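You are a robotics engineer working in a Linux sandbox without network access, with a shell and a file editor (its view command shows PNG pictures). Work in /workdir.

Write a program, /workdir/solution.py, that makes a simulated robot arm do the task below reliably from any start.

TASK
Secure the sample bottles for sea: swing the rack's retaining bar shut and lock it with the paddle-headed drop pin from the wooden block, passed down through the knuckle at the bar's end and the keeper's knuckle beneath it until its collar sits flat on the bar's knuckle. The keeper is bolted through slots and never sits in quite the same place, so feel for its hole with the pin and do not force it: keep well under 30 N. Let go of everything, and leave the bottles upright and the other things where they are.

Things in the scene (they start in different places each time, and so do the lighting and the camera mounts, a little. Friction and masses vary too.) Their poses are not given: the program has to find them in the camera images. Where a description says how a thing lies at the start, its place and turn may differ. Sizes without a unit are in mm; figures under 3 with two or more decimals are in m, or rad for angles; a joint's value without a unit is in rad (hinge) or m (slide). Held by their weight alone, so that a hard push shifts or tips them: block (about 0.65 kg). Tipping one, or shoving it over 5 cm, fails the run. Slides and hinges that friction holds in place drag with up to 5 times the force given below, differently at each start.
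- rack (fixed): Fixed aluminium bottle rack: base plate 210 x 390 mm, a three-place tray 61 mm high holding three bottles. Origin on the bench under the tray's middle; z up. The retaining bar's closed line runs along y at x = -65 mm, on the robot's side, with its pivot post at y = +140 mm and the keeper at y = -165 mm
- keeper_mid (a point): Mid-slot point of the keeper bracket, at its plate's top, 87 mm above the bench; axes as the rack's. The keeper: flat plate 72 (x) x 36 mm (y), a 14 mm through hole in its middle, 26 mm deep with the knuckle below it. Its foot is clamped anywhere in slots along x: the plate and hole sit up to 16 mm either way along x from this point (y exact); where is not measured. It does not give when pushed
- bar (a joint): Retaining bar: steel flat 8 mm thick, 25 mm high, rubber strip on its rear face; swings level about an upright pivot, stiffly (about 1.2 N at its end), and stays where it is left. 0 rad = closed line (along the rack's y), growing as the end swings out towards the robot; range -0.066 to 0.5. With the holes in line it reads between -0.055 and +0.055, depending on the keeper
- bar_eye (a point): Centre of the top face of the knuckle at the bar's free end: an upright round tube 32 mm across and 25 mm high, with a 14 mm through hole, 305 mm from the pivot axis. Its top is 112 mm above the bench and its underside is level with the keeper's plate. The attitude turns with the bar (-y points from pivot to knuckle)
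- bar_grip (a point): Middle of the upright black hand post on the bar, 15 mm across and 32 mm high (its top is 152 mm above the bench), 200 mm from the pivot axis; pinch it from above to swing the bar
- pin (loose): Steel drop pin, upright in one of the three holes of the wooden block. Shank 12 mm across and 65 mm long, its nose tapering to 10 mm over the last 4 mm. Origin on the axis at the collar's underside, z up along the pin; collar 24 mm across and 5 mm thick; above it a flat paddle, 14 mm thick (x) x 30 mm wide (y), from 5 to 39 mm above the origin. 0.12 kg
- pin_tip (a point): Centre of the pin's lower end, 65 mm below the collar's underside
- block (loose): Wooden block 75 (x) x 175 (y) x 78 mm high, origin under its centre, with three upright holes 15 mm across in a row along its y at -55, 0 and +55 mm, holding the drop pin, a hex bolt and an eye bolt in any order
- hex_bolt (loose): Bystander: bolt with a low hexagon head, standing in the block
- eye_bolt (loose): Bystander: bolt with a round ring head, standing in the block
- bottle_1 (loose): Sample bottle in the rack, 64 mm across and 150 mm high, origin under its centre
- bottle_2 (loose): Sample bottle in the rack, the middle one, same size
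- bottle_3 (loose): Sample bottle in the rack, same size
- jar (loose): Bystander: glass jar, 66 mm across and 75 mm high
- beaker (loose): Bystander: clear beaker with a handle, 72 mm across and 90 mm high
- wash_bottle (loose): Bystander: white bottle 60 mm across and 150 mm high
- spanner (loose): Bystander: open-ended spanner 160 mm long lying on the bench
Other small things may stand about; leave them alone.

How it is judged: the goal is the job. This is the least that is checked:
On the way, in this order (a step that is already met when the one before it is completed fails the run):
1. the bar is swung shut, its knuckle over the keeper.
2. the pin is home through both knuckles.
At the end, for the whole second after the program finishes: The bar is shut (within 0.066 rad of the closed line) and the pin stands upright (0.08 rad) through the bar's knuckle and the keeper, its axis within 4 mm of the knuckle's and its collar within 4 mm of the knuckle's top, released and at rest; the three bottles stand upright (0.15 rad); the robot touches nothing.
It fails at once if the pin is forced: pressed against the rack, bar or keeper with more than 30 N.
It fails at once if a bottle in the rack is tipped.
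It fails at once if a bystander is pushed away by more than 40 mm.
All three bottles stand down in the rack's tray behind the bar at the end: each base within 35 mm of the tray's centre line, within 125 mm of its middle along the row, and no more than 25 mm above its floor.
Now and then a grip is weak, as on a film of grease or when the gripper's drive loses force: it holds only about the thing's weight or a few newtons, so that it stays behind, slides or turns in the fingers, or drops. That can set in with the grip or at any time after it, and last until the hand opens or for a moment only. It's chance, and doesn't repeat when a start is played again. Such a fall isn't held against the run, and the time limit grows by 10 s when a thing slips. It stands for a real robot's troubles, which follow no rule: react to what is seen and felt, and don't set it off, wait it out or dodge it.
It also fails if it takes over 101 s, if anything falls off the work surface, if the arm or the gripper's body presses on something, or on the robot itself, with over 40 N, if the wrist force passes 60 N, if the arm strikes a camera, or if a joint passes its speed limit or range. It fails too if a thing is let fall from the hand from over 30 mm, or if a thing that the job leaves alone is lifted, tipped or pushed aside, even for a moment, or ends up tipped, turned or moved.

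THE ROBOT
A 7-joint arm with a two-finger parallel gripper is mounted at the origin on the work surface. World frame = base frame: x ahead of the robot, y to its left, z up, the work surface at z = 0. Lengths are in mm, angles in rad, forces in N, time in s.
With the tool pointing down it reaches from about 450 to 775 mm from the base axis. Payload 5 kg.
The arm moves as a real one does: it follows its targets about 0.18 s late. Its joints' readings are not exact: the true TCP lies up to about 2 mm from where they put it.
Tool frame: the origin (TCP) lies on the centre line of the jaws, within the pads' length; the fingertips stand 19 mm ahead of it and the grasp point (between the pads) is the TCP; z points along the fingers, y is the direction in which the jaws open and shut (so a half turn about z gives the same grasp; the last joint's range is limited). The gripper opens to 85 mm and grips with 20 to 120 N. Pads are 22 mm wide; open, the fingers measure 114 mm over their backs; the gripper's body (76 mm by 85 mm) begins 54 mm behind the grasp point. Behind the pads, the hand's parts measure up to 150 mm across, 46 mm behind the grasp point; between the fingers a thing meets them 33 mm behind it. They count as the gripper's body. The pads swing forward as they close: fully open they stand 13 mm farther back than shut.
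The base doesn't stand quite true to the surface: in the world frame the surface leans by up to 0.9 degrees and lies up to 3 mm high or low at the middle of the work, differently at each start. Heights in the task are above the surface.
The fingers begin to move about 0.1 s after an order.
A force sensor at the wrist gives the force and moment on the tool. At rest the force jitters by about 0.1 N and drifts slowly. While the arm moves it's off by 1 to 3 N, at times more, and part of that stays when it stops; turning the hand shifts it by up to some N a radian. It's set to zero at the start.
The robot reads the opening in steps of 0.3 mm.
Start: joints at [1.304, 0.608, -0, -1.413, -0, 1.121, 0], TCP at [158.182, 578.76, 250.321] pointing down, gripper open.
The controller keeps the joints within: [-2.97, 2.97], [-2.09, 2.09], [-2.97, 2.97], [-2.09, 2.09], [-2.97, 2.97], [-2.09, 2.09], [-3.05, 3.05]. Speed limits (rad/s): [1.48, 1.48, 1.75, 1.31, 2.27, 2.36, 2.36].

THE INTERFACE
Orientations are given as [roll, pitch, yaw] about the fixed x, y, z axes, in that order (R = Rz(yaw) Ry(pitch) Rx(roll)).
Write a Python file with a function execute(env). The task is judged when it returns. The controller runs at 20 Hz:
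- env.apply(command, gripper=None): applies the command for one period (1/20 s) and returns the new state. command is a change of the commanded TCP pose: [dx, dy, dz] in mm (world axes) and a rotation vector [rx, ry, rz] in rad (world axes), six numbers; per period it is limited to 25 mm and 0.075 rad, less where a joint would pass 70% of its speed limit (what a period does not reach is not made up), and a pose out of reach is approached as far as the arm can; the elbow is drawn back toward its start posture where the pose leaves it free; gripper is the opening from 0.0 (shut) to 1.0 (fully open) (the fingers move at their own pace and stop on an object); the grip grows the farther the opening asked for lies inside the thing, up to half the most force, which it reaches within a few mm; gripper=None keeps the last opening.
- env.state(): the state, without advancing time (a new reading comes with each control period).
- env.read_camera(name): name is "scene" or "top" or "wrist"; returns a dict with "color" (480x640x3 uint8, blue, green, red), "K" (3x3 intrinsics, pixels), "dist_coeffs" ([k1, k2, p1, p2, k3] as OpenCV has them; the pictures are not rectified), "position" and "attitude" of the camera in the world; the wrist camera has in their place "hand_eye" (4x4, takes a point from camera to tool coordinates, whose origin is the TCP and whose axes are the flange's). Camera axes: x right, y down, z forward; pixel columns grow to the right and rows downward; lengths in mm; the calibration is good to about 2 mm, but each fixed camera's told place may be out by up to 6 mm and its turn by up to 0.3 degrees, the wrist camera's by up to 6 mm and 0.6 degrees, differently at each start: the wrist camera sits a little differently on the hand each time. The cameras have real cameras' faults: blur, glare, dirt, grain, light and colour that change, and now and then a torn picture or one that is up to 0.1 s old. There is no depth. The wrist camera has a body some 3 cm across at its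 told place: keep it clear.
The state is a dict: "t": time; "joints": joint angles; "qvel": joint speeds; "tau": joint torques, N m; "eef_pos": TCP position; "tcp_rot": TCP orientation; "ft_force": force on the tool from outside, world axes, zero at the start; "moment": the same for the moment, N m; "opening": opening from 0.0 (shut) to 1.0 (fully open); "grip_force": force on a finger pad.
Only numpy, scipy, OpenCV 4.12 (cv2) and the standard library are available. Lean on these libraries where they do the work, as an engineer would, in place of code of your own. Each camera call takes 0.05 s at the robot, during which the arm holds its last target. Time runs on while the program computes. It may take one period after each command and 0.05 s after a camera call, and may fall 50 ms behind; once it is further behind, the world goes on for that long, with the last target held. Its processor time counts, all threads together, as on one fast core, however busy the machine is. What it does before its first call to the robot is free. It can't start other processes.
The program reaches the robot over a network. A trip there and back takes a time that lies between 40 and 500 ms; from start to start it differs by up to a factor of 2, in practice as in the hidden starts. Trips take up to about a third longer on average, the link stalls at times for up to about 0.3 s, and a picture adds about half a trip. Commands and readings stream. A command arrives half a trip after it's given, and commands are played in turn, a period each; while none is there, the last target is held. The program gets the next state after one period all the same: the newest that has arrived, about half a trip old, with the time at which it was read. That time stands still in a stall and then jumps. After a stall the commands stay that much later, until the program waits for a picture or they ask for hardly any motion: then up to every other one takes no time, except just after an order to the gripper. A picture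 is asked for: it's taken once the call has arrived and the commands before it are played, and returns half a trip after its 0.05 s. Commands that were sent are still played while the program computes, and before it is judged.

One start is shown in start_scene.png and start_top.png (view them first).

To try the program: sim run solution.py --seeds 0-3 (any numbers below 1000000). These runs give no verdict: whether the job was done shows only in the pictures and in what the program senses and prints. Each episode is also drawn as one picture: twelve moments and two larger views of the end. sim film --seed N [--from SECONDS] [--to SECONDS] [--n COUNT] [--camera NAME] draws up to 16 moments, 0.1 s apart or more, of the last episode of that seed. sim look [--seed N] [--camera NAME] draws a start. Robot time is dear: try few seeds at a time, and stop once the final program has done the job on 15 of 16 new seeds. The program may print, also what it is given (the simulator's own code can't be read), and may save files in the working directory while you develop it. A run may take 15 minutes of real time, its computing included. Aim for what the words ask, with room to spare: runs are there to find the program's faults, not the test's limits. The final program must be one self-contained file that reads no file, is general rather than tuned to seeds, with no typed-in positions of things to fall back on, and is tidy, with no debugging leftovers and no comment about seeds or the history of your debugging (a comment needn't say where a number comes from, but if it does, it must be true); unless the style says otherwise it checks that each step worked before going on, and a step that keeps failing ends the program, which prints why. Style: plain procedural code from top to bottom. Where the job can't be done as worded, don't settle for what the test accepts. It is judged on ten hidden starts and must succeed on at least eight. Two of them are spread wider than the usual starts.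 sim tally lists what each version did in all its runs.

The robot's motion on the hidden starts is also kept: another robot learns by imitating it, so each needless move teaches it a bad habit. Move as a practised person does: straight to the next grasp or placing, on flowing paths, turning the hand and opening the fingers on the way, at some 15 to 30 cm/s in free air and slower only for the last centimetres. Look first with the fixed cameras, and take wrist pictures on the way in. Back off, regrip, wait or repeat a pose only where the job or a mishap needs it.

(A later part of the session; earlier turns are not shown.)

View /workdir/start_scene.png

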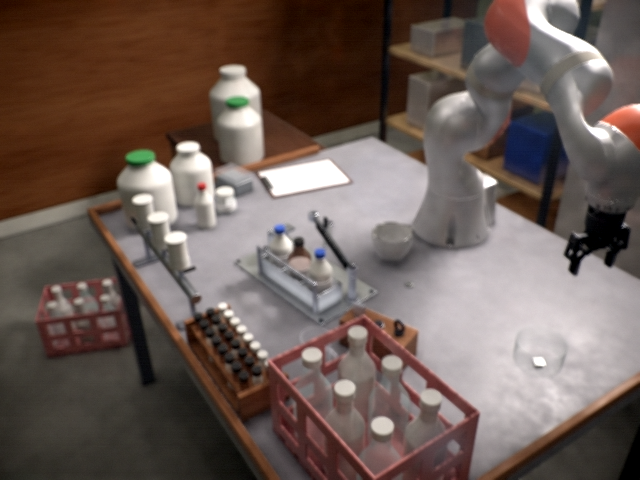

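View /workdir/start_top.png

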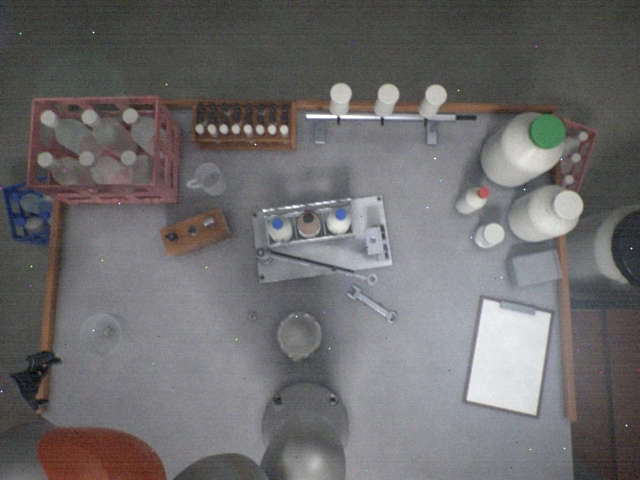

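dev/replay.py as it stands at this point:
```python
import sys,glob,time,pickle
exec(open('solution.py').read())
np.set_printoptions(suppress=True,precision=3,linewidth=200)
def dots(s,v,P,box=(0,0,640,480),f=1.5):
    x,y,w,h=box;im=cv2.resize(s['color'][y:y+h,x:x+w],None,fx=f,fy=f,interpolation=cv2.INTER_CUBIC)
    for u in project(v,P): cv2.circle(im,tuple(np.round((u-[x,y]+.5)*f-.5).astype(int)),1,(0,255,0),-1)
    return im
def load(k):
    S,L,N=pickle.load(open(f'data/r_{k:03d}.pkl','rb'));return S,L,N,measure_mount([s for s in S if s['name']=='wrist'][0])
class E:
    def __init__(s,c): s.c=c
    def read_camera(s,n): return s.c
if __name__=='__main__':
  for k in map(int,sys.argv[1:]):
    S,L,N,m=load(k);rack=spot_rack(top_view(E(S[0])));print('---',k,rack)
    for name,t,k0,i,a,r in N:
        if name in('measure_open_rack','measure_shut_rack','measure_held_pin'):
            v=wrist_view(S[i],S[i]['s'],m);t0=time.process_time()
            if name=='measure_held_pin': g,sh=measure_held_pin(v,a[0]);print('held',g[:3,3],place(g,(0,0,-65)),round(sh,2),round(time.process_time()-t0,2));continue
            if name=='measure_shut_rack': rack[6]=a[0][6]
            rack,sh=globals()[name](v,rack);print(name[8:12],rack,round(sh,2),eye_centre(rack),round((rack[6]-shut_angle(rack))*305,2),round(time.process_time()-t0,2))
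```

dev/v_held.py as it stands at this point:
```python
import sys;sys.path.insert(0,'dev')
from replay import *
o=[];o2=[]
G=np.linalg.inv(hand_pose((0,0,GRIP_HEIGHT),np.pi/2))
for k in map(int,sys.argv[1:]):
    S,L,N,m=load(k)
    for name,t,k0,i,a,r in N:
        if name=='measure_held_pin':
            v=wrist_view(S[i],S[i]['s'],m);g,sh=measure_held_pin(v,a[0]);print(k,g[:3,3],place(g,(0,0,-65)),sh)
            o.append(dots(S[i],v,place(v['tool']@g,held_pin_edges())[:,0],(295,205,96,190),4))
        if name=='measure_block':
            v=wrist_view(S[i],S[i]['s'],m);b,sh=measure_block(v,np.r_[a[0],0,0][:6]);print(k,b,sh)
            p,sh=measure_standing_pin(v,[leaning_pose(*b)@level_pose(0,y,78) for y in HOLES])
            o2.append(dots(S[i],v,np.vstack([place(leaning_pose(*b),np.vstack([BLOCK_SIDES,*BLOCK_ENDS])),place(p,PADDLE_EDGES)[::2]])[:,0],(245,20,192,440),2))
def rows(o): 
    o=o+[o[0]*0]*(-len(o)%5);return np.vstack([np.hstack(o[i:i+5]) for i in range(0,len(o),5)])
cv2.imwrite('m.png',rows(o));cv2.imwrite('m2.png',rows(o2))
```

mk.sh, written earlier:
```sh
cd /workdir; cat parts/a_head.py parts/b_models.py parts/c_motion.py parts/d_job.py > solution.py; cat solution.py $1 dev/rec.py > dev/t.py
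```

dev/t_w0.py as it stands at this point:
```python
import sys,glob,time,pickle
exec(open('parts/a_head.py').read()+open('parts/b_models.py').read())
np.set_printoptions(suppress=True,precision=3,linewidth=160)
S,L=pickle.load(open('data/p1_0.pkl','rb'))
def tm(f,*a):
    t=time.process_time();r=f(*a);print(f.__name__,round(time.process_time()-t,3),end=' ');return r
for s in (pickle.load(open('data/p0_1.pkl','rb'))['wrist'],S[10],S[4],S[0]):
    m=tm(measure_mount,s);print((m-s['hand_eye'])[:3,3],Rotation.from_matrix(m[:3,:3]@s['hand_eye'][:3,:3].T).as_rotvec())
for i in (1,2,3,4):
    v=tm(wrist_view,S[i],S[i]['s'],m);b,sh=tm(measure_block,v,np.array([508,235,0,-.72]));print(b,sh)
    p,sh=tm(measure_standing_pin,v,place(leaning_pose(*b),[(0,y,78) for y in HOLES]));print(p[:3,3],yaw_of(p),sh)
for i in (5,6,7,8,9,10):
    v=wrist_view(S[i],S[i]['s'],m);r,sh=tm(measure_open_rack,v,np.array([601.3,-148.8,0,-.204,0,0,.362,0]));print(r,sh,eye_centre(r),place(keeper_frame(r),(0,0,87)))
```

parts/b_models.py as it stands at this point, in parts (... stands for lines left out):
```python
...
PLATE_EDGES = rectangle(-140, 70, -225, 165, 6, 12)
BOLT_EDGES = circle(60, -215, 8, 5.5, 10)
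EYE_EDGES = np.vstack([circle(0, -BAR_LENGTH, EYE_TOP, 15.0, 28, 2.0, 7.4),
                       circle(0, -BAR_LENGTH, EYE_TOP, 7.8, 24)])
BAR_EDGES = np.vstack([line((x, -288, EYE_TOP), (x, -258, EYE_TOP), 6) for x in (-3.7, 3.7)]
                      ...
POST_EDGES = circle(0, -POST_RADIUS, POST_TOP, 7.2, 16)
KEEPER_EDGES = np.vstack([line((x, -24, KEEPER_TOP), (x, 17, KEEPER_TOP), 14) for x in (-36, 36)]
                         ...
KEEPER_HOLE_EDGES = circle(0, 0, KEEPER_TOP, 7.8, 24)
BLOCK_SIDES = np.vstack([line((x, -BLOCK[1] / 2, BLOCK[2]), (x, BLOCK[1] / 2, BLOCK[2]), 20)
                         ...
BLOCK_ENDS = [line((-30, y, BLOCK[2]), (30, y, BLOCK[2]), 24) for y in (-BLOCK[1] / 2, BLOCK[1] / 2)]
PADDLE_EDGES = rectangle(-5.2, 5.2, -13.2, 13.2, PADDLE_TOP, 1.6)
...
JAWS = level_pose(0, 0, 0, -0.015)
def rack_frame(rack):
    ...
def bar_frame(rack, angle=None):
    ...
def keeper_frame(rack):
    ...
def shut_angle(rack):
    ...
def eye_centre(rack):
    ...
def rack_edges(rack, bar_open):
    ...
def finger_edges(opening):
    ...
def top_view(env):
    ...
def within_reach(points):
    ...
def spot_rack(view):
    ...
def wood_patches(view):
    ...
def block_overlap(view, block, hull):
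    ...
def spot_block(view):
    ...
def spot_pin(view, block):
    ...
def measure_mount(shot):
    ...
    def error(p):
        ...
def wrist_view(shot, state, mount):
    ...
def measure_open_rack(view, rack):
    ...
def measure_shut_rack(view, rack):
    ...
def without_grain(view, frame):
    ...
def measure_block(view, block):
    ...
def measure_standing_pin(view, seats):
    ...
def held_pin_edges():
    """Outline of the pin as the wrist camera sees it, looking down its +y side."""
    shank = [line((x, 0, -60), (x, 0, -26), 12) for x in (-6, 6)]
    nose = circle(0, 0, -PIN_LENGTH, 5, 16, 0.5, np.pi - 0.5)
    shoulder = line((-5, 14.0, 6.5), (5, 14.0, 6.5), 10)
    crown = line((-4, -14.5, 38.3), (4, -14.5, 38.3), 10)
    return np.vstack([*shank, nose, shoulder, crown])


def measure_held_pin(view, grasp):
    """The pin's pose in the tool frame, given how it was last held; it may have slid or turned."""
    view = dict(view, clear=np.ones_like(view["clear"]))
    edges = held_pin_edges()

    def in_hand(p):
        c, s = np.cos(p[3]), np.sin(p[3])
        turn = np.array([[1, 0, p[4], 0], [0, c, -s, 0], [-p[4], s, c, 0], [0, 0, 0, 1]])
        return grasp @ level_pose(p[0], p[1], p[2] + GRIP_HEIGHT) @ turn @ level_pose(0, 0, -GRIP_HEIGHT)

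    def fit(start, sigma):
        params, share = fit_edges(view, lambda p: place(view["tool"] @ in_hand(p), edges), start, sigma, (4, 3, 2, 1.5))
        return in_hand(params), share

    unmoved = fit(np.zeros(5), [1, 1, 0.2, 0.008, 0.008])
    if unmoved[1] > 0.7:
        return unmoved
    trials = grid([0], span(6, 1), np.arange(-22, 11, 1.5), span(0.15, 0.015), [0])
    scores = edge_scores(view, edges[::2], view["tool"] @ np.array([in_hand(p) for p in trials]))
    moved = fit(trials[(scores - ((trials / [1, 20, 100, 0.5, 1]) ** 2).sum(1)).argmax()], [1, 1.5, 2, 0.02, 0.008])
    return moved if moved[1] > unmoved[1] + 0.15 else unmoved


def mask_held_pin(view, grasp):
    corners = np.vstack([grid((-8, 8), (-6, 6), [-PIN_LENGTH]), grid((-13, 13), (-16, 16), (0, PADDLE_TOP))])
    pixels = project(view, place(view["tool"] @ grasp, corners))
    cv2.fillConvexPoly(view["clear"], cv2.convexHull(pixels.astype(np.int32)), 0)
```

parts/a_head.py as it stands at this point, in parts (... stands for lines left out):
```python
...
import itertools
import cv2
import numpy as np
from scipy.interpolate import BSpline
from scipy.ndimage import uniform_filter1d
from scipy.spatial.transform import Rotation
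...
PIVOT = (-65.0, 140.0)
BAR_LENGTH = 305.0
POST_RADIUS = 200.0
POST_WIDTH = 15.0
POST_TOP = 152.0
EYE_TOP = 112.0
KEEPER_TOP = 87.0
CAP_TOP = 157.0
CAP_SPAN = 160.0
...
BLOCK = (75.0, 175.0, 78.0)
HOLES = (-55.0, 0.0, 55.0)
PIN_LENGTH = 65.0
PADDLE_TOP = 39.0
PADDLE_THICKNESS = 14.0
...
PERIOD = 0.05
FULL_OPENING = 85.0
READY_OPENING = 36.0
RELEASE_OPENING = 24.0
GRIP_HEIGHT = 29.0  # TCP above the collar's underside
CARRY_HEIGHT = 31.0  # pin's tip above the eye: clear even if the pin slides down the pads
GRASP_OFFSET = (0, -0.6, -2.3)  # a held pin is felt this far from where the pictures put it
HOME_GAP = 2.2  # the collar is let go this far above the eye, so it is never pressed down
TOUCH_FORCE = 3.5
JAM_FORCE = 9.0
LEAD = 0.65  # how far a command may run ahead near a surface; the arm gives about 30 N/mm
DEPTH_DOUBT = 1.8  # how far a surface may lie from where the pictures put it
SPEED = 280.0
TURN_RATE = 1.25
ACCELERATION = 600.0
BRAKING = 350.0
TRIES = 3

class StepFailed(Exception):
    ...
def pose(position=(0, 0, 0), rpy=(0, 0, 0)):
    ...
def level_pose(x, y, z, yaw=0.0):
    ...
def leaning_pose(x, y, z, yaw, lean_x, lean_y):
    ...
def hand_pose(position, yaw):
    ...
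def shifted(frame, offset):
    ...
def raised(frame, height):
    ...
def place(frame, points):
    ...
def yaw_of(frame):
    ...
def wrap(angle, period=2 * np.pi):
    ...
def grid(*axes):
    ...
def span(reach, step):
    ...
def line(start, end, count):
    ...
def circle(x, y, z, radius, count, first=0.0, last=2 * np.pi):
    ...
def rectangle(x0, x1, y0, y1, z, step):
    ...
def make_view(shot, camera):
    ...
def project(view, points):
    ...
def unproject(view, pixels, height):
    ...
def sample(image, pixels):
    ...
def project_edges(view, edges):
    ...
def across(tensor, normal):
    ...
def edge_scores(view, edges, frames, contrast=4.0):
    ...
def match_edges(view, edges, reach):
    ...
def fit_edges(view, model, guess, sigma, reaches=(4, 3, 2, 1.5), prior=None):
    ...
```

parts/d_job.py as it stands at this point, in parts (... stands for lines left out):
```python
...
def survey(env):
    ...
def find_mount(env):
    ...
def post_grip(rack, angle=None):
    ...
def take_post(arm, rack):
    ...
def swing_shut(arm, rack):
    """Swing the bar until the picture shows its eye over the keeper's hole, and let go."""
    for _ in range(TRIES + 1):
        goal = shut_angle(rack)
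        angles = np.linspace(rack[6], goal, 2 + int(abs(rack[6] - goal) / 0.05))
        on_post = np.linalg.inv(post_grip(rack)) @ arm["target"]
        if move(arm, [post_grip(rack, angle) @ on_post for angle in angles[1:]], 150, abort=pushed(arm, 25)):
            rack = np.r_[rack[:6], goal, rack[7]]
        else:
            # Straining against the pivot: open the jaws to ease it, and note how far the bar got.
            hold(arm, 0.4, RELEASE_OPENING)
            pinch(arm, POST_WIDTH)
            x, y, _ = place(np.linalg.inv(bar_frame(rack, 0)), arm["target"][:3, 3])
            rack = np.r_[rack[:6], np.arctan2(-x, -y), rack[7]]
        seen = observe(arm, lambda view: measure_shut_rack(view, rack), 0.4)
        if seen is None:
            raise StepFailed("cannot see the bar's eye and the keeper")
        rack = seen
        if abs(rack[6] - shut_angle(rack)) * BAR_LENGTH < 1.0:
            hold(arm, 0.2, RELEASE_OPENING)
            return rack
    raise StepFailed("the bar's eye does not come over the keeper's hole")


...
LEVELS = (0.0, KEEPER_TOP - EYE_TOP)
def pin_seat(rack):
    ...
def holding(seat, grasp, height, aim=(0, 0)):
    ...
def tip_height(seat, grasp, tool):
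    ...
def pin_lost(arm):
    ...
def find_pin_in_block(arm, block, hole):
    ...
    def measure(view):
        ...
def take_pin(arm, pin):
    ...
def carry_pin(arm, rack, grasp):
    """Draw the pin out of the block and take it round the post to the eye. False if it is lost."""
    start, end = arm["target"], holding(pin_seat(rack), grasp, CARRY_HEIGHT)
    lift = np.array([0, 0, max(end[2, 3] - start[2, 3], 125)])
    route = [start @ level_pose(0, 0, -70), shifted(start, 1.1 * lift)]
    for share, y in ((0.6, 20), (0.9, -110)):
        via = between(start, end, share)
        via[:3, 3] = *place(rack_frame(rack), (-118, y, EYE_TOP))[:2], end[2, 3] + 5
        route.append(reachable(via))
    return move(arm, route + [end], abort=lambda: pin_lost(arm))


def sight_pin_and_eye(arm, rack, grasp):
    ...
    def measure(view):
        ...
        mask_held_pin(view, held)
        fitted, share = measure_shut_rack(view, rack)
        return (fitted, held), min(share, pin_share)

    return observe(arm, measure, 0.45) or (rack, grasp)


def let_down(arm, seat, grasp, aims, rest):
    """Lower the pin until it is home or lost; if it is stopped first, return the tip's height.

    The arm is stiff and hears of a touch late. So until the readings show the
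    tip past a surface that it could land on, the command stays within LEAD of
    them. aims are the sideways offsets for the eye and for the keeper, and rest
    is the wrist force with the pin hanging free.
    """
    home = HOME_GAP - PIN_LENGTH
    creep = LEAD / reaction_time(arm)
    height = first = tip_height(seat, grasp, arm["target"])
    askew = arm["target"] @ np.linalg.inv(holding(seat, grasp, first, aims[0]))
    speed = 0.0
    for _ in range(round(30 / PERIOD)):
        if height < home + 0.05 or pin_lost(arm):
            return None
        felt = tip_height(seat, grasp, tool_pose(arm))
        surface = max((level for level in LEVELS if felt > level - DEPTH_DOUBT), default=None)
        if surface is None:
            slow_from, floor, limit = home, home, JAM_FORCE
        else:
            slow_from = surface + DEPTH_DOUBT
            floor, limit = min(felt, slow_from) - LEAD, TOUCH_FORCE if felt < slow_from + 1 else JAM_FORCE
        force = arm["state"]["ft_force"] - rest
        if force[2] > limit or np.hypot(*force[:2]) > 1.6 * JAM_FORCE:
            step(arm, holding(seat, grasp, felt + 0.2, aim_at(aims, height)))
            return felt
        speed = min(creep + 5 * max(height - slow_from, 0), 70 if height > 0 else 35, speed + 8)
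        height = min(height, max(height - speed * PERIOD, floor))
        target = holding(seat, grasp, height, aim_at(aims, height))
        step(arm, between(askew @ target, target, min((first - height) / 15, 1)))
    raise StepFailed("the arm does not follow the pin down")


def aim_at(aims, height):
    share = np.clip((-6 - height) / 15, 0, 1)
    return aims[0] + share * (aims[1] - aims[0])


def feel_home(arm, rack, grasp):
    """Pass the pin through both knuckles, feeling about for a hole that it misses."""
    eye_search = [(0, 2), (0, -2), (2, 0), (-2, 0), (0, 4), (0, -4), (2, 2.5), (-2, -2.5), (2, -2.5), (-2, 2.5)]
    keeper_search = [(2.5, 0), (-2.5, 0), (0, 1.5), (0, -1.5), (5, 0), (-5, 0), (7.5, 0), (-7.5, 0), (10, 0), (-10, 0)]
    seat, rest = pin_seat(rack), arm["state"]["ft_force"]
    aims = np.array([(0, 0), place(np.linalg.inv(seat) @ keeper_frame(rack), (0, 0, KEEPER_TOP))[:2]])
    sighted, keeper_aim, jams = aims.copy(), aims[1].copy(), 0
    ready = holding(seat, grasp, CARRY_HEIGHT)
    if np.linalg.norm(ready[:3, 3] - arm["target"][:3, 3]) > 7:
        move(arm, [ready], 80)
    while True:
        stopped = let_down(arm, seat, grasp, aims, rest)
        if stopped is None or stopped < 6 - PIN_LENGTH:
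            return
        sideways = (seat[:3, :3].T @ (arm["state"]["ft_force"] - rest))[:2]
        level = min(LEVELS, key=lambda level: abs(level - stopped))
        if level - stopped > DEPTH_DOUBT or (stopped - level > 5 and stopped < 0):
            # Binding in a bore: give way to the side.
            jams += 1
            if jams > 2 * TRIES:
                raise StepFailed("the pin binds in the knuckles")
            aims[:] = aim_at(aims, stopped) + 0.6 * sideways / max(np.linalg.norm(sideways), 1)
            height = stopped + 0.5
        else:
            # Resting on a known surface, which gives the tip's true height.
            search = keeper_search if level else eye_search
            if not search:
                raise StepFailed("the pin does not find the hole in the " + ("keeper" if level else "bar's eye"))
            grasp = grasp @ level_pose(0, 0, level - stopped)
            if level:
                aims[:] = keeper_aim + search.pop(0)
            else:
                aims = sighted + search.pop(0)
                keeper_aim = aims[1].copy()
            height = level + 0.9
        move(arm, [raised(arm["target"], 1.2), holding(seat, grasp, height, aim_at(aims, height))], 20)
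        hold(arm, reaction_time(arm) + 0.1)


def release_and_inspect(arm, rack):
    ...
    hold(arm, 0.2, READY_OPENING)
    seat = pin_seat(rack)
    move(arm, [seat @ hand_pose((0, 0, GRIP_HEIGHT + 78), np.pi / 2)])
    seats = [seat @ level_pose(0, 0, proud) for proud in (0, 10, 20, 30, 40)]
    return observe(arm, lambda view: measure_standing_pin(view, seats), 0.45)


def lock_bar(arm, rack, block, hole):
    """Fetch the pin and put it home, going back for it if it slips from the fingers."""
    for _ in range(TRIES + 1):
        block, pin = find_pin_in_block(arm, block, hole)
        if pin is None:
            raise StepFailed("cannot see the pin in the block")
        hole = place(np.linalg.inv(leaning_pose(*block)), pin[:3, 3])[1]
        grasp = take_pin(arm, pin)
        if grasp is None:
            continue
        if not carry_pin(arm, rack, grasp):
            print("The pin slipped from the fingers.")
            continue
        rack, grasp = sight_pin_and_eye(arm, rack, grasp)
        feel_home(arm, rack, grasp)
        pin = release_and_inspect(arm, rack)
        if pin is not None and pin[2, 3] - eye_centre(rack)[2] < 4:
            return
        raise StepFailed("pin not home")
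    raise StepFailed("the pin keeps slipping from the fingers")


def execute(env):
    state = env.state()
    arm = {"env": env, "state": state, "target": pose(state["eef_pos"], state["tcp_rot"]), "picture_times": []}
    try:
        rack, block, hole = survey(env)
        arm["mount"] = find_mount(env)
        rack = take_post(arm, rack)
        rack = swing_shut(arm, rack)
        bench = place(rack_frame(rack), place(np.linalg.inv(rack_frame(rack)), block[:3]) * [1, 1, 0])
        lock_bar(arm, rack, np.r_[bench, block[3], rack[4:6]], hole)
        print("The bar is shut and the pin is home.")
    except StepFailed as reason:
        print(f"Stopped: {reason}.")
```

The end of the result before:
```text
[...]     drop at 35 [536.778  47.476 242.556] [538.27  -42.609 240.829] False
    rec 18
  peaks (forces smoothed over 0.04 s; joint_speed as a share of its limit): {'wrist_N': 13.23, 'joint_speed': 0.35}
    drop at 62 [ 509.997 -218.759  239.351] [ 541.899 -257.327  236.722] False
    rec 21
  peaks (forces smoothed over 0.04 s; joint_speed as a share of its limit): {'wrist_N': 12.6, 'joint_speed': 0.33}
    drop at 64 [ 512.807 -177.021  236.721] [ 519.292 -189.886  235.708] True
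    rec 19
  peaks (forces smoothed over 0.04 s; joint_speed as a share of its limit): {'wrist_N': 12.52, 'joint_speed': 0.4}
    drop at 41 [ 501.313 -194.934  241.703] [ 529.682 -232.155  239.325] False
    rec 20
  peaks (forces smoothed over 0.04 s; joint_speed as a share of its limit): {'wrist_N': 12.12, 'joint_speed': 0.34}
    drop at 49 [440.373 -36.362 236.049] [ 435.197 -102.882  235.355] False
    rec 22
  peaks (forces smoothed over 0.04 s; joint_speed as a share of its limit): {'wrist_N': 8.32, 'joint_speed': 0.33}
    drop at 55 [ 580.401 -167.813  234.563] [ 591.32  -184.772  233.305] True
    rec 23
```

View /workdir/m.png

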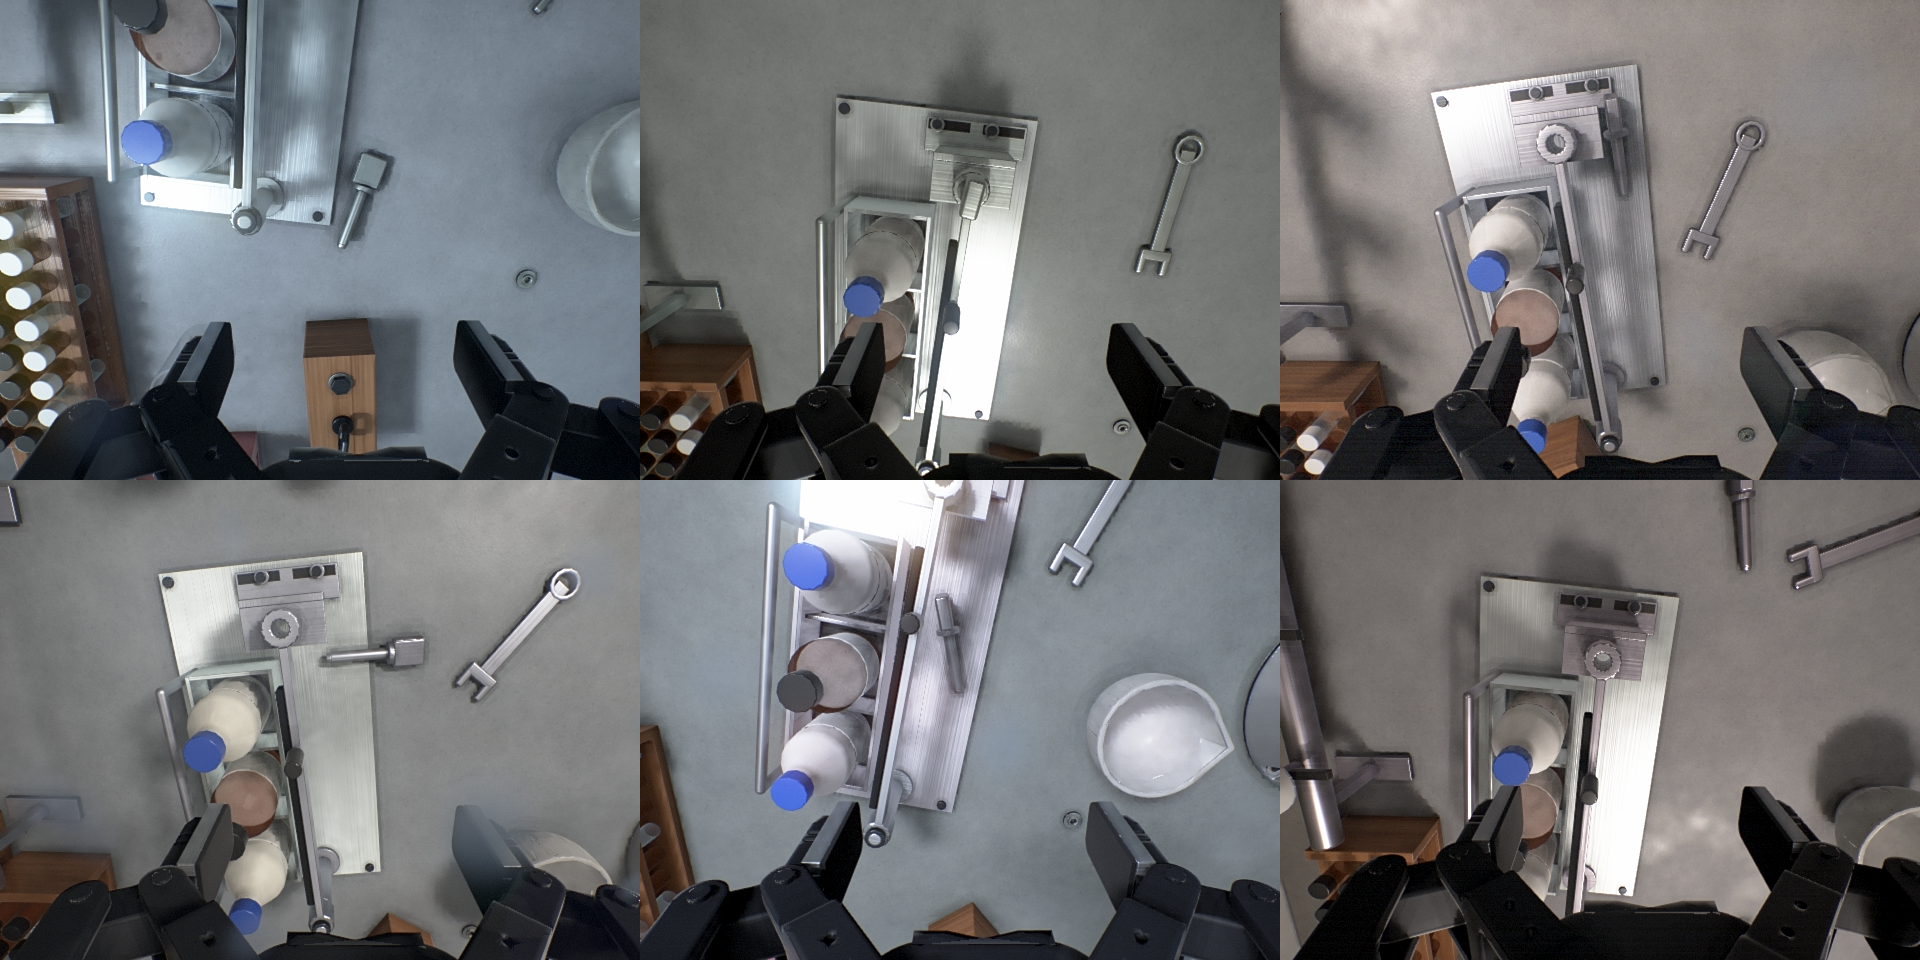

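```bash
cd /workdir; cat > dev/t5.py <<'E'
import sys;sys.path.insert(0,'dev')
from replay import *
rng=np.random.default_rng(0)
for k in range(7,18):
    S,L,N,m=load(k)
    g=np.array([s['grip_force'] for c,o,s in L if s['opening']*85<13.5]);
    for name,t,k0,i,a,r in N:
        if name=='measure_held_pin':
            v=wrist_view(S[i],S[i]['s'],m);G=np.linalg.inv(hand_pose((0,0,29),np.pi/2))@level_pose(*GRASP_OFFSET)
            T,sh=measure_held_pin(v,G);out=[]
            for dz,dy,tilt in [(2,0,0),(4,0,0),(7,0,0),(15,1,0),(0,0,.04),(10,-2,-.1),(20,0,.1)]:
                P=G@level_pose(0,dy,dz+29)@pose(rpy=(tilt,0,0))@level_pose(0,0,-29);t0=time.process_time()
                h,s=measure_held_pin(v,P);e=place(h,(0,0,-65))-place(T,(0,0,-65));out.append(f'({e[0]:4.1f},{e[2]:4.1f};{s:.2f})')
            print(k,round(sh,2),*out,round(time.process_time()-t0,2),'grip',np.sort(g)[[2,-1]].round())
E
OMP_NUM_THREADS=1 python3 dev/t5.py; python3 dev/v_held.py 10 11 12 13 14 15 16 17 7 9 >/dev/null
```

View /workdir/m.png

```text
7 0.65 ( 0.8,-1.9;0.55) ( 0.1,-0.4;0.68) ( 2.4,-7.0;0.53) ( 0.2,-0.5;0.67) (-0.0, 0.3;0.70) (-0.1, 0.5;0.70) ( 7.6,-20.3;0.58) 0.28 grip [58. 61.]
8 0.92 ( 0.7,-2.0;0.77) (-0.2, 0.4;0.95) (-0.2, 0.4;0.95) ( 0.1,-0.5;0.93) ( 0.1,-0.5;0.92) (-0.5, 1.3;0.92) ( 7.4,-20.3;0.38) 0.29 grip [59. 61.]
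9 0.6 (-0.8, 1.7;0.77) (-0.8, 1.6;0.77) (-0.8, 1.6;0.77) (-0.1,-0.4;0.72) (-0.5, 1.0;0.73) (-1.0, 2.5;0.73) (-0.5, 0.9;0.75) 0.35 grip [60. 61.]
10 0.72 ( 0.7,-2.0;0.57) (-0.4, 0.9;0.70) (-0.4, 0.9;0.70) (-0.3, 0.8;0.72) (-0.6, 1.7;0.70) (-0.7, 1.9;0.68) ( 7.0,-20.3;0.55) 0.29 grip [59. 61.]
11 0.82 ( 0.8,-1.9;0.80) ( 1.3,-4.0;0.67) ( 0.2,-0.7;0.82) ( 0.3,-0.8;0.83) ( 0.3,-0.9;0.80) (-0.0, 0.1;0.82) ( 7.6,-20.3;0.45) 0.29 grip [59. 61.]
12 0.78 (-0.6,-0.3;0.83) (-0.7, 1.2;0.83) (-0.7, 1.2;0.83) (-0.6,-0.2;0.83) (-0.7,-0.2;0.80) (-0.7, 0.4;0.87) ( 8.2,-20.4;0.37) 0.3 grip [59. 61.]
13 0.7 ( 0.7,-2.0;0.75) ( 1.3,-4.0;0.65) ( 0.0,-0.5;0.78) ( 0.7,-2.6;0.75) (-0.2, 0.3;0.75) (-0.3, 0.4;0.75) ( 0.2,-1.2;0.77) 0.3 grip [59. 61.]
14 0.67 ( 0.8,-2.0;0.70) ( 1.2,-4.0;0.55) (-0.4, 0.0;0.70) ( 0.5,-2.4;0.70) (-0.1,-0.8;0.68) (-0.4,-0.1;0.67) (-0.0,-0.9;0.68) 0.29 grip [59. 61.]
15 0.68 ( 0.9,-1.9;0.73) ( 1.4,-4.0;0.58) ( 0.2,-1.6;0.70) ( 0.1,-0.8;0.72) ( 3.3,-0.0;0.63) (-0.1,-0.7;0.68) ( 0.1,-0.9;0.70) 0.3 grip [59. 61.]
16 0.77 ( 0.6,-2.0;0.80) ( 1.3,-4.0;0.65) (-0.4, 0.3;0.77) (-0.3, 0.0;0.77) (-0.3, 0.0;0.75) (-0.4, 0.2;0.75) ( 8.1,-24.5;0.53) 0.31 grip [58. 61.]
17 0.78 (-0.2,-0.2;0.78) (-0.2,-0.3;0.78) (-0.2,-0.3;0.78) (-0.3,-0.0;0.78) (-0.8, 1.6;0.68) (-0.5, 0.6;0.78) ( 7.8,-21.7;0.63) 0.28 grip [59. 61.]
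```

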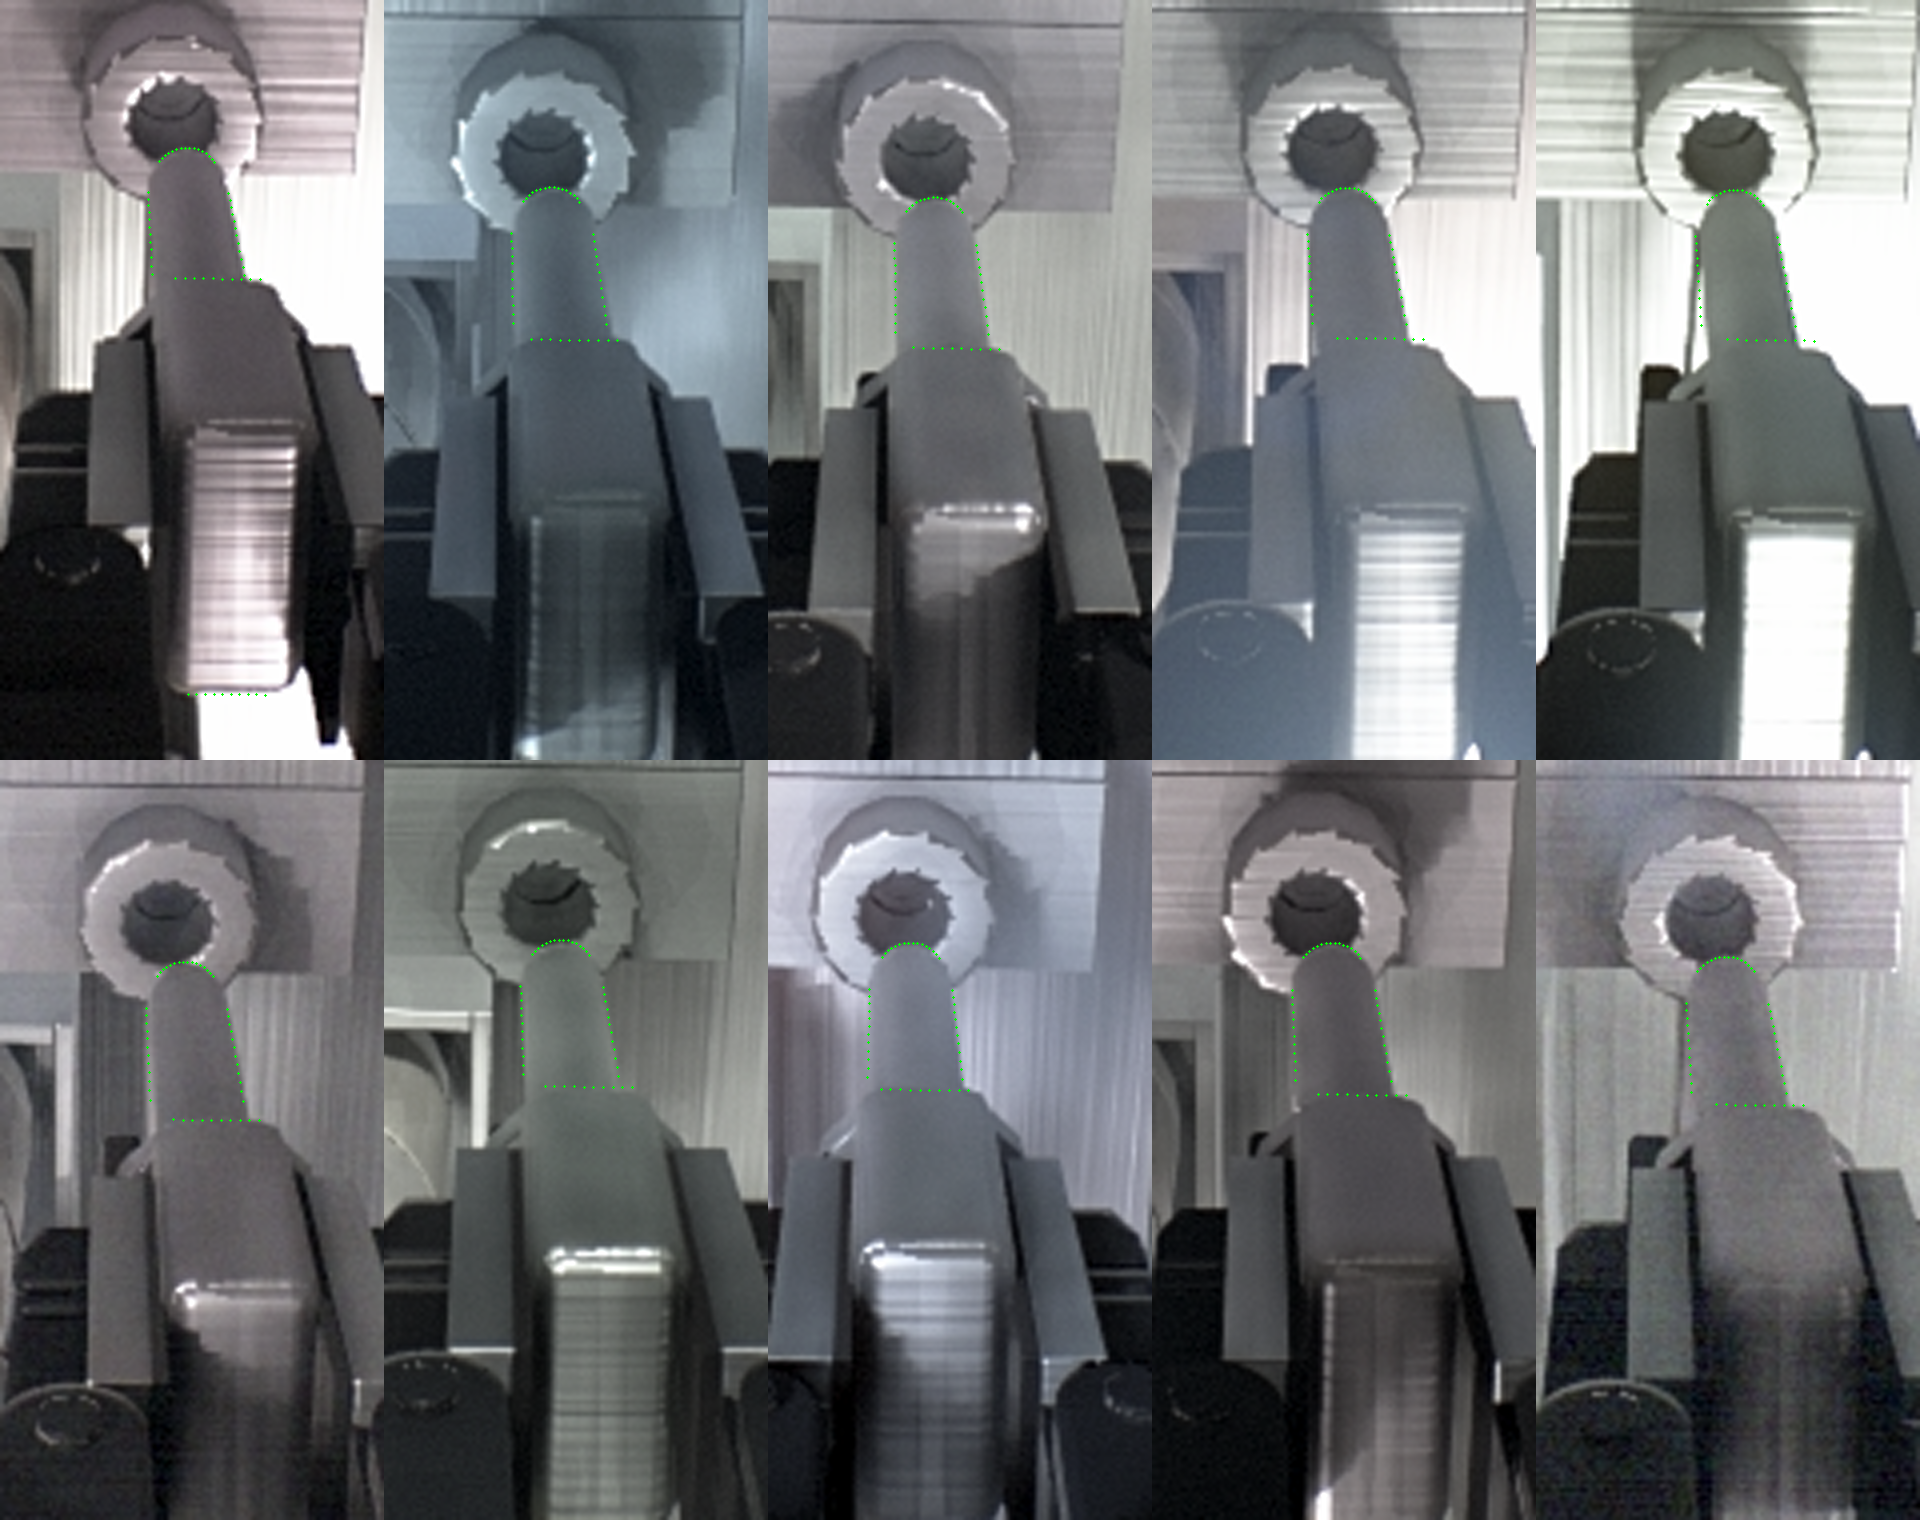

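```bash
cd /workdir; python3 - <<'E'
s=open('parts/b_models.py').read()
a=s.index('def measure_held_pin');b=s.index('def mask_held_pin')
s=s[:a]+'''def measure_held_pin(view, grasp):
    """The pin's pose in the tool frame, given how it was last held; it may have slid or turned."""
    view = dict(view, clear=np.ones_like(view["clear"]))
    edges = held_pin_edges()

    def in_hand(p):
        # Sliding down and sitting nearer the camera look alike, so p[1] is a likely mix of both.
        x, y, z, swing, lean = p[0], p[1], p[2] - 1.6 * p[1], p[3], p[4]
        c, s = np.cos(swing), np.sin(swing)
        turned = np.array([[1, 0, lean, x], [0, c, -s, y], [-lean, s, c, z + GRIP_HEIGHT], [0, 0, 0, 1]])
        return grasp @ turned @ level_pose(0, 0, -GRIP_HEIGHT)

    def fit(start, sigma):
        return fit_edges(view, lambda p: place(view["tool"] @ in_hand(p), edges), start, sigma, (4, 3, 2, 1.5))

    params, share = fit(np.zeros(5), [1, 0.6, 0.1, 0.008, 0.008])
    if share < 0.62 or abs(params[1]) > 0.6:
        trials = grid([0], span(3, 0.75), np.arange(-27, 9, 1.0), span(0.18, 0.015), [0])
        scores = edge_scores(view, edges[::2], view["tool"] @ np.array([in_hand(p) for p in trials]))
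        unlikely = 0.03 * np.abs(trials[:, 1]) + np.minimum(2 * np.abs(trials[:, 3]), 0.06)
        moved, moved_share = fit(trials[(scores - unlikely).argmax()], [1, 0.3, 1.5, 0.01, 0.008])
        if moved_share > share + (0.1 if abs(params[1]) < 0.6 else -0.03):
            params, share = moved, moved_share
    return in_hand(params), share


'''+s[b:]
s=s.replace("line((-5, 14.0, 6.5), (5, 14.0, 6.5), 10)","line((-5, 13.9, 6.7), (5, 13.9, 6.7), 10)")
open('parts/b_models.py','w').write(s)

s=open('parts/a_head.py').read()
a=s.index("HOME_GAP =");b=s.index("TOUCH_FORCE =")
s=s[:a]+s[b:]
s=s.replace("DEPTH_DOUBT = 1.8  # how far a surface may lie from where the pictures put it","DEPTH_DOUBT = 1.6  # how far a surface may lie from where the pictures put it\nSLIPPED_DOUBT = 4.0  # the same once the pin has moved in the fingers")
open('parts/a_head.py','w').write(s)

s=open('parts/d_job.py').read()
s=s.replace("def let_down(arm, seat, grasp, aims, rest):","def let_down(arm, seat, grasp, aims, rest, doubt):")
s=s.replace('''    them. aims are the sideways offsets for the eye and for the keeper, and rest
    is the wrist force with the pin hanging free.
''','''    them, and the collar stops just short of the eye, to settle when let go.
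    aims are the sideways offsets for the eye and for the keeper, rest is the
    wrist force with the pin hanging free, and doubt is the height's uncertainty.
''')
s=s.replace("home = HOME_GAP - PIN_LENGTH","home = doubt + 1 - PIN_LENGTH").replace("felt > level - DEPTH_DOUBT","felt > level - doubt").replace("surface + DEPTH_DOUBT","surface + doubt")
s=s.replace("def feel_home(arm, rack, grasp):","def feel_home(arm, rack, grasp, doubt):").replace("let_down(arm, seat, grasp, aims, rest)\n","let_down(arm, seat, grasp, aims, rest, doubt)\n")
s=s.replace("stopped < 6 - PIN_LENGTH","stopped < 10 - PIN_LENGTH").replace("if level - stopped > DEPTH_DOUBT or (stopped - level > 5 and stopped < 0):","if level - stopped > doubt or level + 8 < stopped < 0:")
s=s.replace("            height = level + 0.9\n","            height, doubt = level + 0.9, DEPTH_DOUBT\n")
s=s.replace('''        angles = np.linspace(rack[6], goal, 2 +''','''        overshoot = np.sign(goal - rack[6]) * FINGER_GIVE / BAR_LENGTH
        angles = np.linspace(rack[6], goal + overshoot, 2 +''').replace("* BAR_LENGTH < 1.0","* BAR_LENGTH < 1.25")
a=s.index('def lock_bar');b=s.index('def execute')
s=s[:a]+'''def lock_bar(arm, rack, block, hole):
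    """Fetch the pin and put it home, going back for it if it slips from the fingers."""
    in_eye = None
    for _ in range(TRIES + 1):
        pin = in_eye
        if pin is None:
            block, pin = find_pin_in_block(arm, block, hole)
            if pin is None:
                raise StepFailed("the pin stands neither in the block nor in the bar's eye")
            hole = place(np.linalg.inv(leaning_pose(*block)), pin[:3, 3])[1]
        taken = take_pin(arm, pin)
        if taken is None:
            continue
        if in_eye is None:
            carry_pin(arm, rack, taken)
        else:
            move(arm, [holding(pin_seat(rack), taken, CARRY_HEIGHT)], 80, abort=lambda: pin_lost(arm))
        if not pin_lost(arm):
            rack, grasp = sight_pin_and_eye(arm, rack, taken)
            slipped = np.abs(place(np.linalg.inv(taken) @ grasp, (0, 0, -PIN_LENGTH)) + (0, 0, PIN_LENGTH)).max() > 2
            if not pin_lost(arm):
                feel_home(arm, rack, grasp, SLIPPED_DOUBT if slipped else DEPTH_DOUBT)
        if pin_lost(arm):
            print("The pin slipped from the fingers.")
        in_eye = None
        if np.linalg.norm(arm["state"]["eef_pos"][:2] - eye_centre(rack)[:2]) < 40:
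            in_eye = release_and_inspect(arm, rack)
            if in_eye is not None and in_eye[2, 3] - eye_centre(rack)[2] < 4:
                return
    raise StepFailed("the pin is still not home after several tries")


'''+s[b:]
s=s.replace('''to the eye. False if it is lost."""''','''to the eye, stopping if it is lost."""''').replace("    return move(arm, route + [end], abort=lambda: pin_lost(arm))","    move(arm, route + [end], abort=lambda: pin_lost(arm))")
open('parts/d_job.py','w').write(s)
s=open('parts/a_head.py').read()
s=s.replace("TOUCH_FORCE =","FINGER_GIVE = 0.5  # how far the eye trails the hand when the bar is swung\nTOUCH_FORCE =")
open('parts/a_head.py','w').write(s)
E
sh dev/mk.sh; OMP_NUM_THREADS=1 python3 dev/t5.py; python3 - <<'E'
import sys;sys.path.insert(0,'/workdir/dev')
import os;os.chdir('/workdir')
from replay import *
G=np.linalg.inv(hand_pose((0,0,29),np.pi/2))@level_pose(*GRASP_OFFSET)
for k,e in zip([10,11,12,13,16,14,15,17],[.74,.04,1.01,-1.07,-.04,-.42,.41,.54]):
    S,L,N,m=load(k)
    for name,t,k0,i,a,r in N:
        if name=='measure_held_pin':
            h,s=measure_held_pin(wrist_view(S[i],S[i]['s'],m),G);d=place(h,(0,0,-65))-place(r[0],(0,0,-65));print(k,d,'depth err',e,'->',round(e-d[2],2))
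E
```

```text
7 0.68 ( 0.4,-0.9;0.65) ( 0.1,-0.1;0.68) ( 0.1,-0.1;0.68) ( 0.4,-1.3;0.63) ( 0.0,-0.1;0.70) (-1.3, 3.7;0.77) ( 0.7,-2.1;0.58) 0.32 grip [58. 61.]
8 0.88 (-0.1, 0.4;0.87) ( 1.1,-3.5;0.63) (-0.1, 0.4;0.87) ( 0.2,-1.1;0.90) ( 3.8,-0.4;0.63) (-1.8, 4.7;0.73) ( 0.6,-2.2;0.93) 0.32 grip [59. 61.]
9 0.78 (-0.6, 0.5;0.77) (-0.6, 0.5;0.77) (-0.6, 0.5;0.77) (-0.1,-0.6;0.75) (-0.4, 0.5;0.75) (-2.2, 4.4;0.67) ( 0.3,-1.6;0.70) 0.31 grip [60. 61.]
10 0.73 ( 0.4,-0.9;0.73) (-0.2, 0.5;0.70) (-0.2, 0.5;0.70) ( 0.1,-0.7;0.73) (-0.4, 0.5;0.68) (-2.3, 6.6;0.60) ( 0.4,-1.9;0.70) 0.31 grip [59. 61.]
11 0.82 ( 0.4,-0.9;0.82) ( 1.1,-3.4;0.67) (-0.0,-0.2;0.80) ( 0.4,-1.5;0.82) (-0.1,-0.2;0.80) (-1.4, 3.5;0.62) (-0.3,-2.2;0.65) 0.49 grip [59. 61.]
12 0.78 (-0.6, 0.2;0.83) (-0.6, 0.2;0.83) (-0.6, 0.2;0.83) (-0.6,-1.0;0.78) (-0.8, 0.2;0.83) (-3.0, 4.4;0.63) (-0.4,-1.9;0.77) 0.32 grip [59. 61.]
13 0.7 ( 0.5,-1.5;0.77) ( 1.0,-3.3;0.65) (-0.0,-1.1;0.75) ( 0.1,-1.4;0.80) (-0.2,-1.1;0.73) (-1.3, 2.5;0.72) ( 0.2,-3.1;0.62) 0.31 grip [59. 61.]
14 0.67 ( 0.4,-1.6;0.72) (-0.2,-1.1;0.68) (-0.2,-1.1;0.68) (-0.2,-2.2;0.62) (-0.3,-1.1;0.67) (-2.8, 2.7;0.50) ( 0.1,-3.1;0.60) 0.32 grip [59. 61.]
15 0.75 ( 0.5,-0.9;0.77) ( 1.0,-2.9;0.53) (-0.5,-0.2;0.63) ( 0.3,-1.4;0.70) ( 3.5,-0.3;0.67) (-2.0, 3.5;0.58) (-0.3,-2.2;0.60) 0.3 grip [59. 61.]
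16 0.8 ( 0.5,-1.6;0.80) ( 1.1,-3.4;0.63) (-0.3, 0.1;0.78) ( 0.2,-1.1;0.77) (-0.4, 0.1;0.80) (-1.7, 4.0;0.75) ( 0.3,-2.0;0.78) 0.3 grip [58. 61.]
17 0.7 (-0.5, 0.6;0.68) (-0.5, 0.6;0.68) (-0.5, 0.6;0.68) (-0.2,-0.6;0.78) (-0.6, 0.6;0.68) (-2.0, 4.7;0.70) ( 0.1,-1.7;0.77) 0.31 grip [59. 61.]
10 [-0.183  0.05   0.55 ] depth err 0.74 -> 0.19
11 [ 0.09  -0.011 -0.217] depth err 0.04 -> 0.26
12 [ 0.022 -0.017  0.213] depth err 1.01 -> 0.8
13 [ 0.08  -0.023 -0.156] depth err -1.07 -> -0.91
16 [-0.079  0.007  0.067] depth err -0.04 -> -0.11
14 [-0.1    0.039  0.226] depth err -0.42 -> -0.65
15 [ 0.074 -0.075 -0.218] depth err 0.41 -> 0.63
17 [-0.242  0.02   0.639] depth err 0.54 -> -0.1
```

```bash
cd /workdir; python3 - <<'E'
s=open('parts/b_models.py').read()
a=s.index('    if share < 0.62 or abs');b=s.index('    return in_hand(params), share')
s=s[:a]+'''    trials = grid([0], span(1.6, 0.8), np.arange(-27, 9, 1.2), span(0.16, 0.02), [0])
    scores = edge_scores(view, edges[::2], view["tool"] @ np.array([in_hand(p) for p in trials]))
    unlikely = 0.03 * np.abs(trials[:, 1]) + np.minimum(2 * np.abs(trials[:, 3]), 0.06)
    moved, moved_share = fit(trials[(scores - unlikely).argmax()], [1, 0.3, 1.5, 0.01, 0.008])
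    if moved_share > share + (0.07 if abs(params[1]) < 0.6 else -0.03):
        params, share = moved, moved_share
'''+s[b:]
open('parts/b_models.py','w').write(s)
E
sed -i 's/(10,-2,-.1)/(10,0,-.1)/' dev/t5.py; sh dev/mk.sh; OMP_NUM_THREADS=1 python3 dev/t5.py
cat > dev/faults.py <<'E'


_F={}
_survey=survey
def survey(env):
    r=_survey(env);y=r[0][1]
    _F['mode']=min({-86:'stay',-95:'slid',-33:'eye',-76.6:'keeper',-41:'fall'}.items(),key=lambda kv:abs(kv[0]-y))[1] if not MODE else MODE
    print('MODE',_F['mode'],y);return r
MODE=None
_carry=carry_pin
def carry_pin(arm,rack,grasp):
    global step
    if _F['mode']=='stay':
        _F['mode']='done';_step=step;n=[0]
        def step(arm,target=None,opening=None):
            n[0]+=1;_step(arm,target,15 if 4<n[0]<12 else 0 if n[0]==12 else opening)
        _carry(arm,rack,grasp);step=_step
    else: _carry(arm,rack,grasp)
_take=take_pin
def take_pin(arm,pin):
    if _F['mode']=='slid': pin=pin@level_pose(0,0,11+29)@pose(rpy=(.05,0,0))@level_pose(0,0,-29)
    return _take(arm,pin)
_sight=sight_pin_and_eye
def sight_pin_and_eye(arm,rack,g):
    rack,g=_sight(arm,rack,g)
    if _F['mode']=='eye': g=g@level_pose(0,1.8,0);rack=rack+np.r_[0,1.8,np.zeros(6)]
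    if _F['mode']=='keeper': rack=rack.copy();rack[7]+=4
    return rack,g
_shut=shut_angle
def shut_angle(rack): return _shut(rack)-(4/305 if _F['mode']=='keeper' else 0)
_ld=let_down
def let_down(arm,*a):
    global step
    if _F['mode']=='fall':
        _F['mode']='done';_step=step;n=[0]
        def step(arm,target=None,opening=None):
            n[0]+=1;_step(arm,target,16 if n[0]==60 else 0 if n[0]==64 else opening)
        r=_ld(arm,*a);step=_step;return r
    return _ld(arm,*a)
E
python3 - <<'E'
import sys,os;sys.path.insert(0,'/workdir/dev');os.chdir('/workdir')
from replay import *
for k in (11,12,14,15,17): print([n[5][1] for n in load(k)[2] if n[0]=='spot_rack'])
E
```

```text
7 0.68 ( 0.4,-0.9;0.65) ( 0.1,-0.1;0.68) ( 0.1,-0.2;0.68) ( 0.3,-1.3;0.63) ( 0.1,-0.2;0.68) (-0.4, 1.2;0.65) ( 0.7,-2.3;0.63) 0.11 grip [58. 61.]
8 0.88 (-0.1, 0.4;0.87) (-0.1, 0.2;0.90) (-0.1, 0.3;0.88) ( 0.1,-0.9;0.90) (-0.5, 0.9;0.83) (-0.6, 1.8;0.78) ( 0.5,-2.1;0.92) 0.1 grip [59. 61.]
9 0.78 (-0.5, 0.5;0.77) (-0.4, 0.4;0.77) (-0.4, 0.5;0.75) (-0.3,-0.6;0.73) (-0.4, 0.4;0.77) (-1.0, 1.9;0.73) ( 0.2,-1.7;0.70) 0.1 grip [60. 61.]
10 0.73 ( 0.4,-0.9;0.73) (-0.2, 0.6;0.70) (-0.1, 0.5;0.70) ( 0.1,-0.8;0.73) (-0.4, 0.5;0.68) (-0.8, 2.2;0.62) ( 0.5,-1.9;0.70) 0.1 grip [59. 61.]
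11 0.82 ( 0.4,-0.9;0.82) (-0.1,-0.2;0.78) (-0.1,-0.3;0.78) ( 0.3,-1.4;0.82) (-0.1,-0.1;0.78) (-0.4, 1.0;0.72) ( 0.7,-2.3;0.75) 0.17 grip [59. 61.]
12 0.78 (-0.9, 0.4;0.82) (-0.8, 0.3;0.83) (-0.8, 0.4;0.82) (-0.2,-1.0;0.87) (-0.8, 0.3;0.85) (-1.6, 1.7;0.67) (-0.8,-1.9;0.75) 0.1 grip [59. 61.]
13 0.78 ( 0.7,-0.4;0.77) ( 0.1,-0.0;0.77) (-0.1, 1.0;0.73) ( 0.6,-1.2;0.77) (-0.0, 0.1;0.73) (-0.6, 1.1;0.72) (-0.1,-1.9;0.57) 0.1 grip [59. 61.]
14 0.67 ( 0.4,-1.6;0.72) (-0.3,-1.1;0.68) (-0.4,-1.1;0.68) ( 0.4,-2.3;0.72) (-0.4,-1.0;0.65) (-1.2, 0.0;0.63) (-0.3,-3.1;0.60) 0.11 grip [59. 61.]
15 0.75 ( 0.5,-0.9;0.77) ( 1.0,-2.9;0.53) (-0.6,-0.2;0.62) (-0.1,-1.3;0.68) ( 3.5,-0.3;0.67) (-1.4, 1.1;0.60) (-0.5,-2.2;0.58) 0.1 grip [59. 61.]
16 0.8 ( 0.5,-1.6;0.80) (-0.4, 0.1;0.82) (-0.3, 0.1;0.80) ( 0.1,-1.0;0.77) (-0.3, 0.0;0.80) (-0.9, 1.4;0.83) ( 0.5,-2.0;0.77) 0.1 grip [58. 61.]
17 0.7 (-0.6, 0.7;0.68) (-0.6, 0.6;0.68) (-0.6, 0.6;0.68) (-0.1,-0.6;0.73) (-0.5, 0.6;0.68) (-1.4, 2.2;0.62) (10.1,-28.6;0.52) 0.09 grip [59. 61.]
[np.float64(-86.31763534599489)]
[np.float64(-97.49411578091835)]
[np.float64(-27.501074459386075)]
[np.float64(-68.32316072647222)]
[np.float64(-36.386593091393976)]
```

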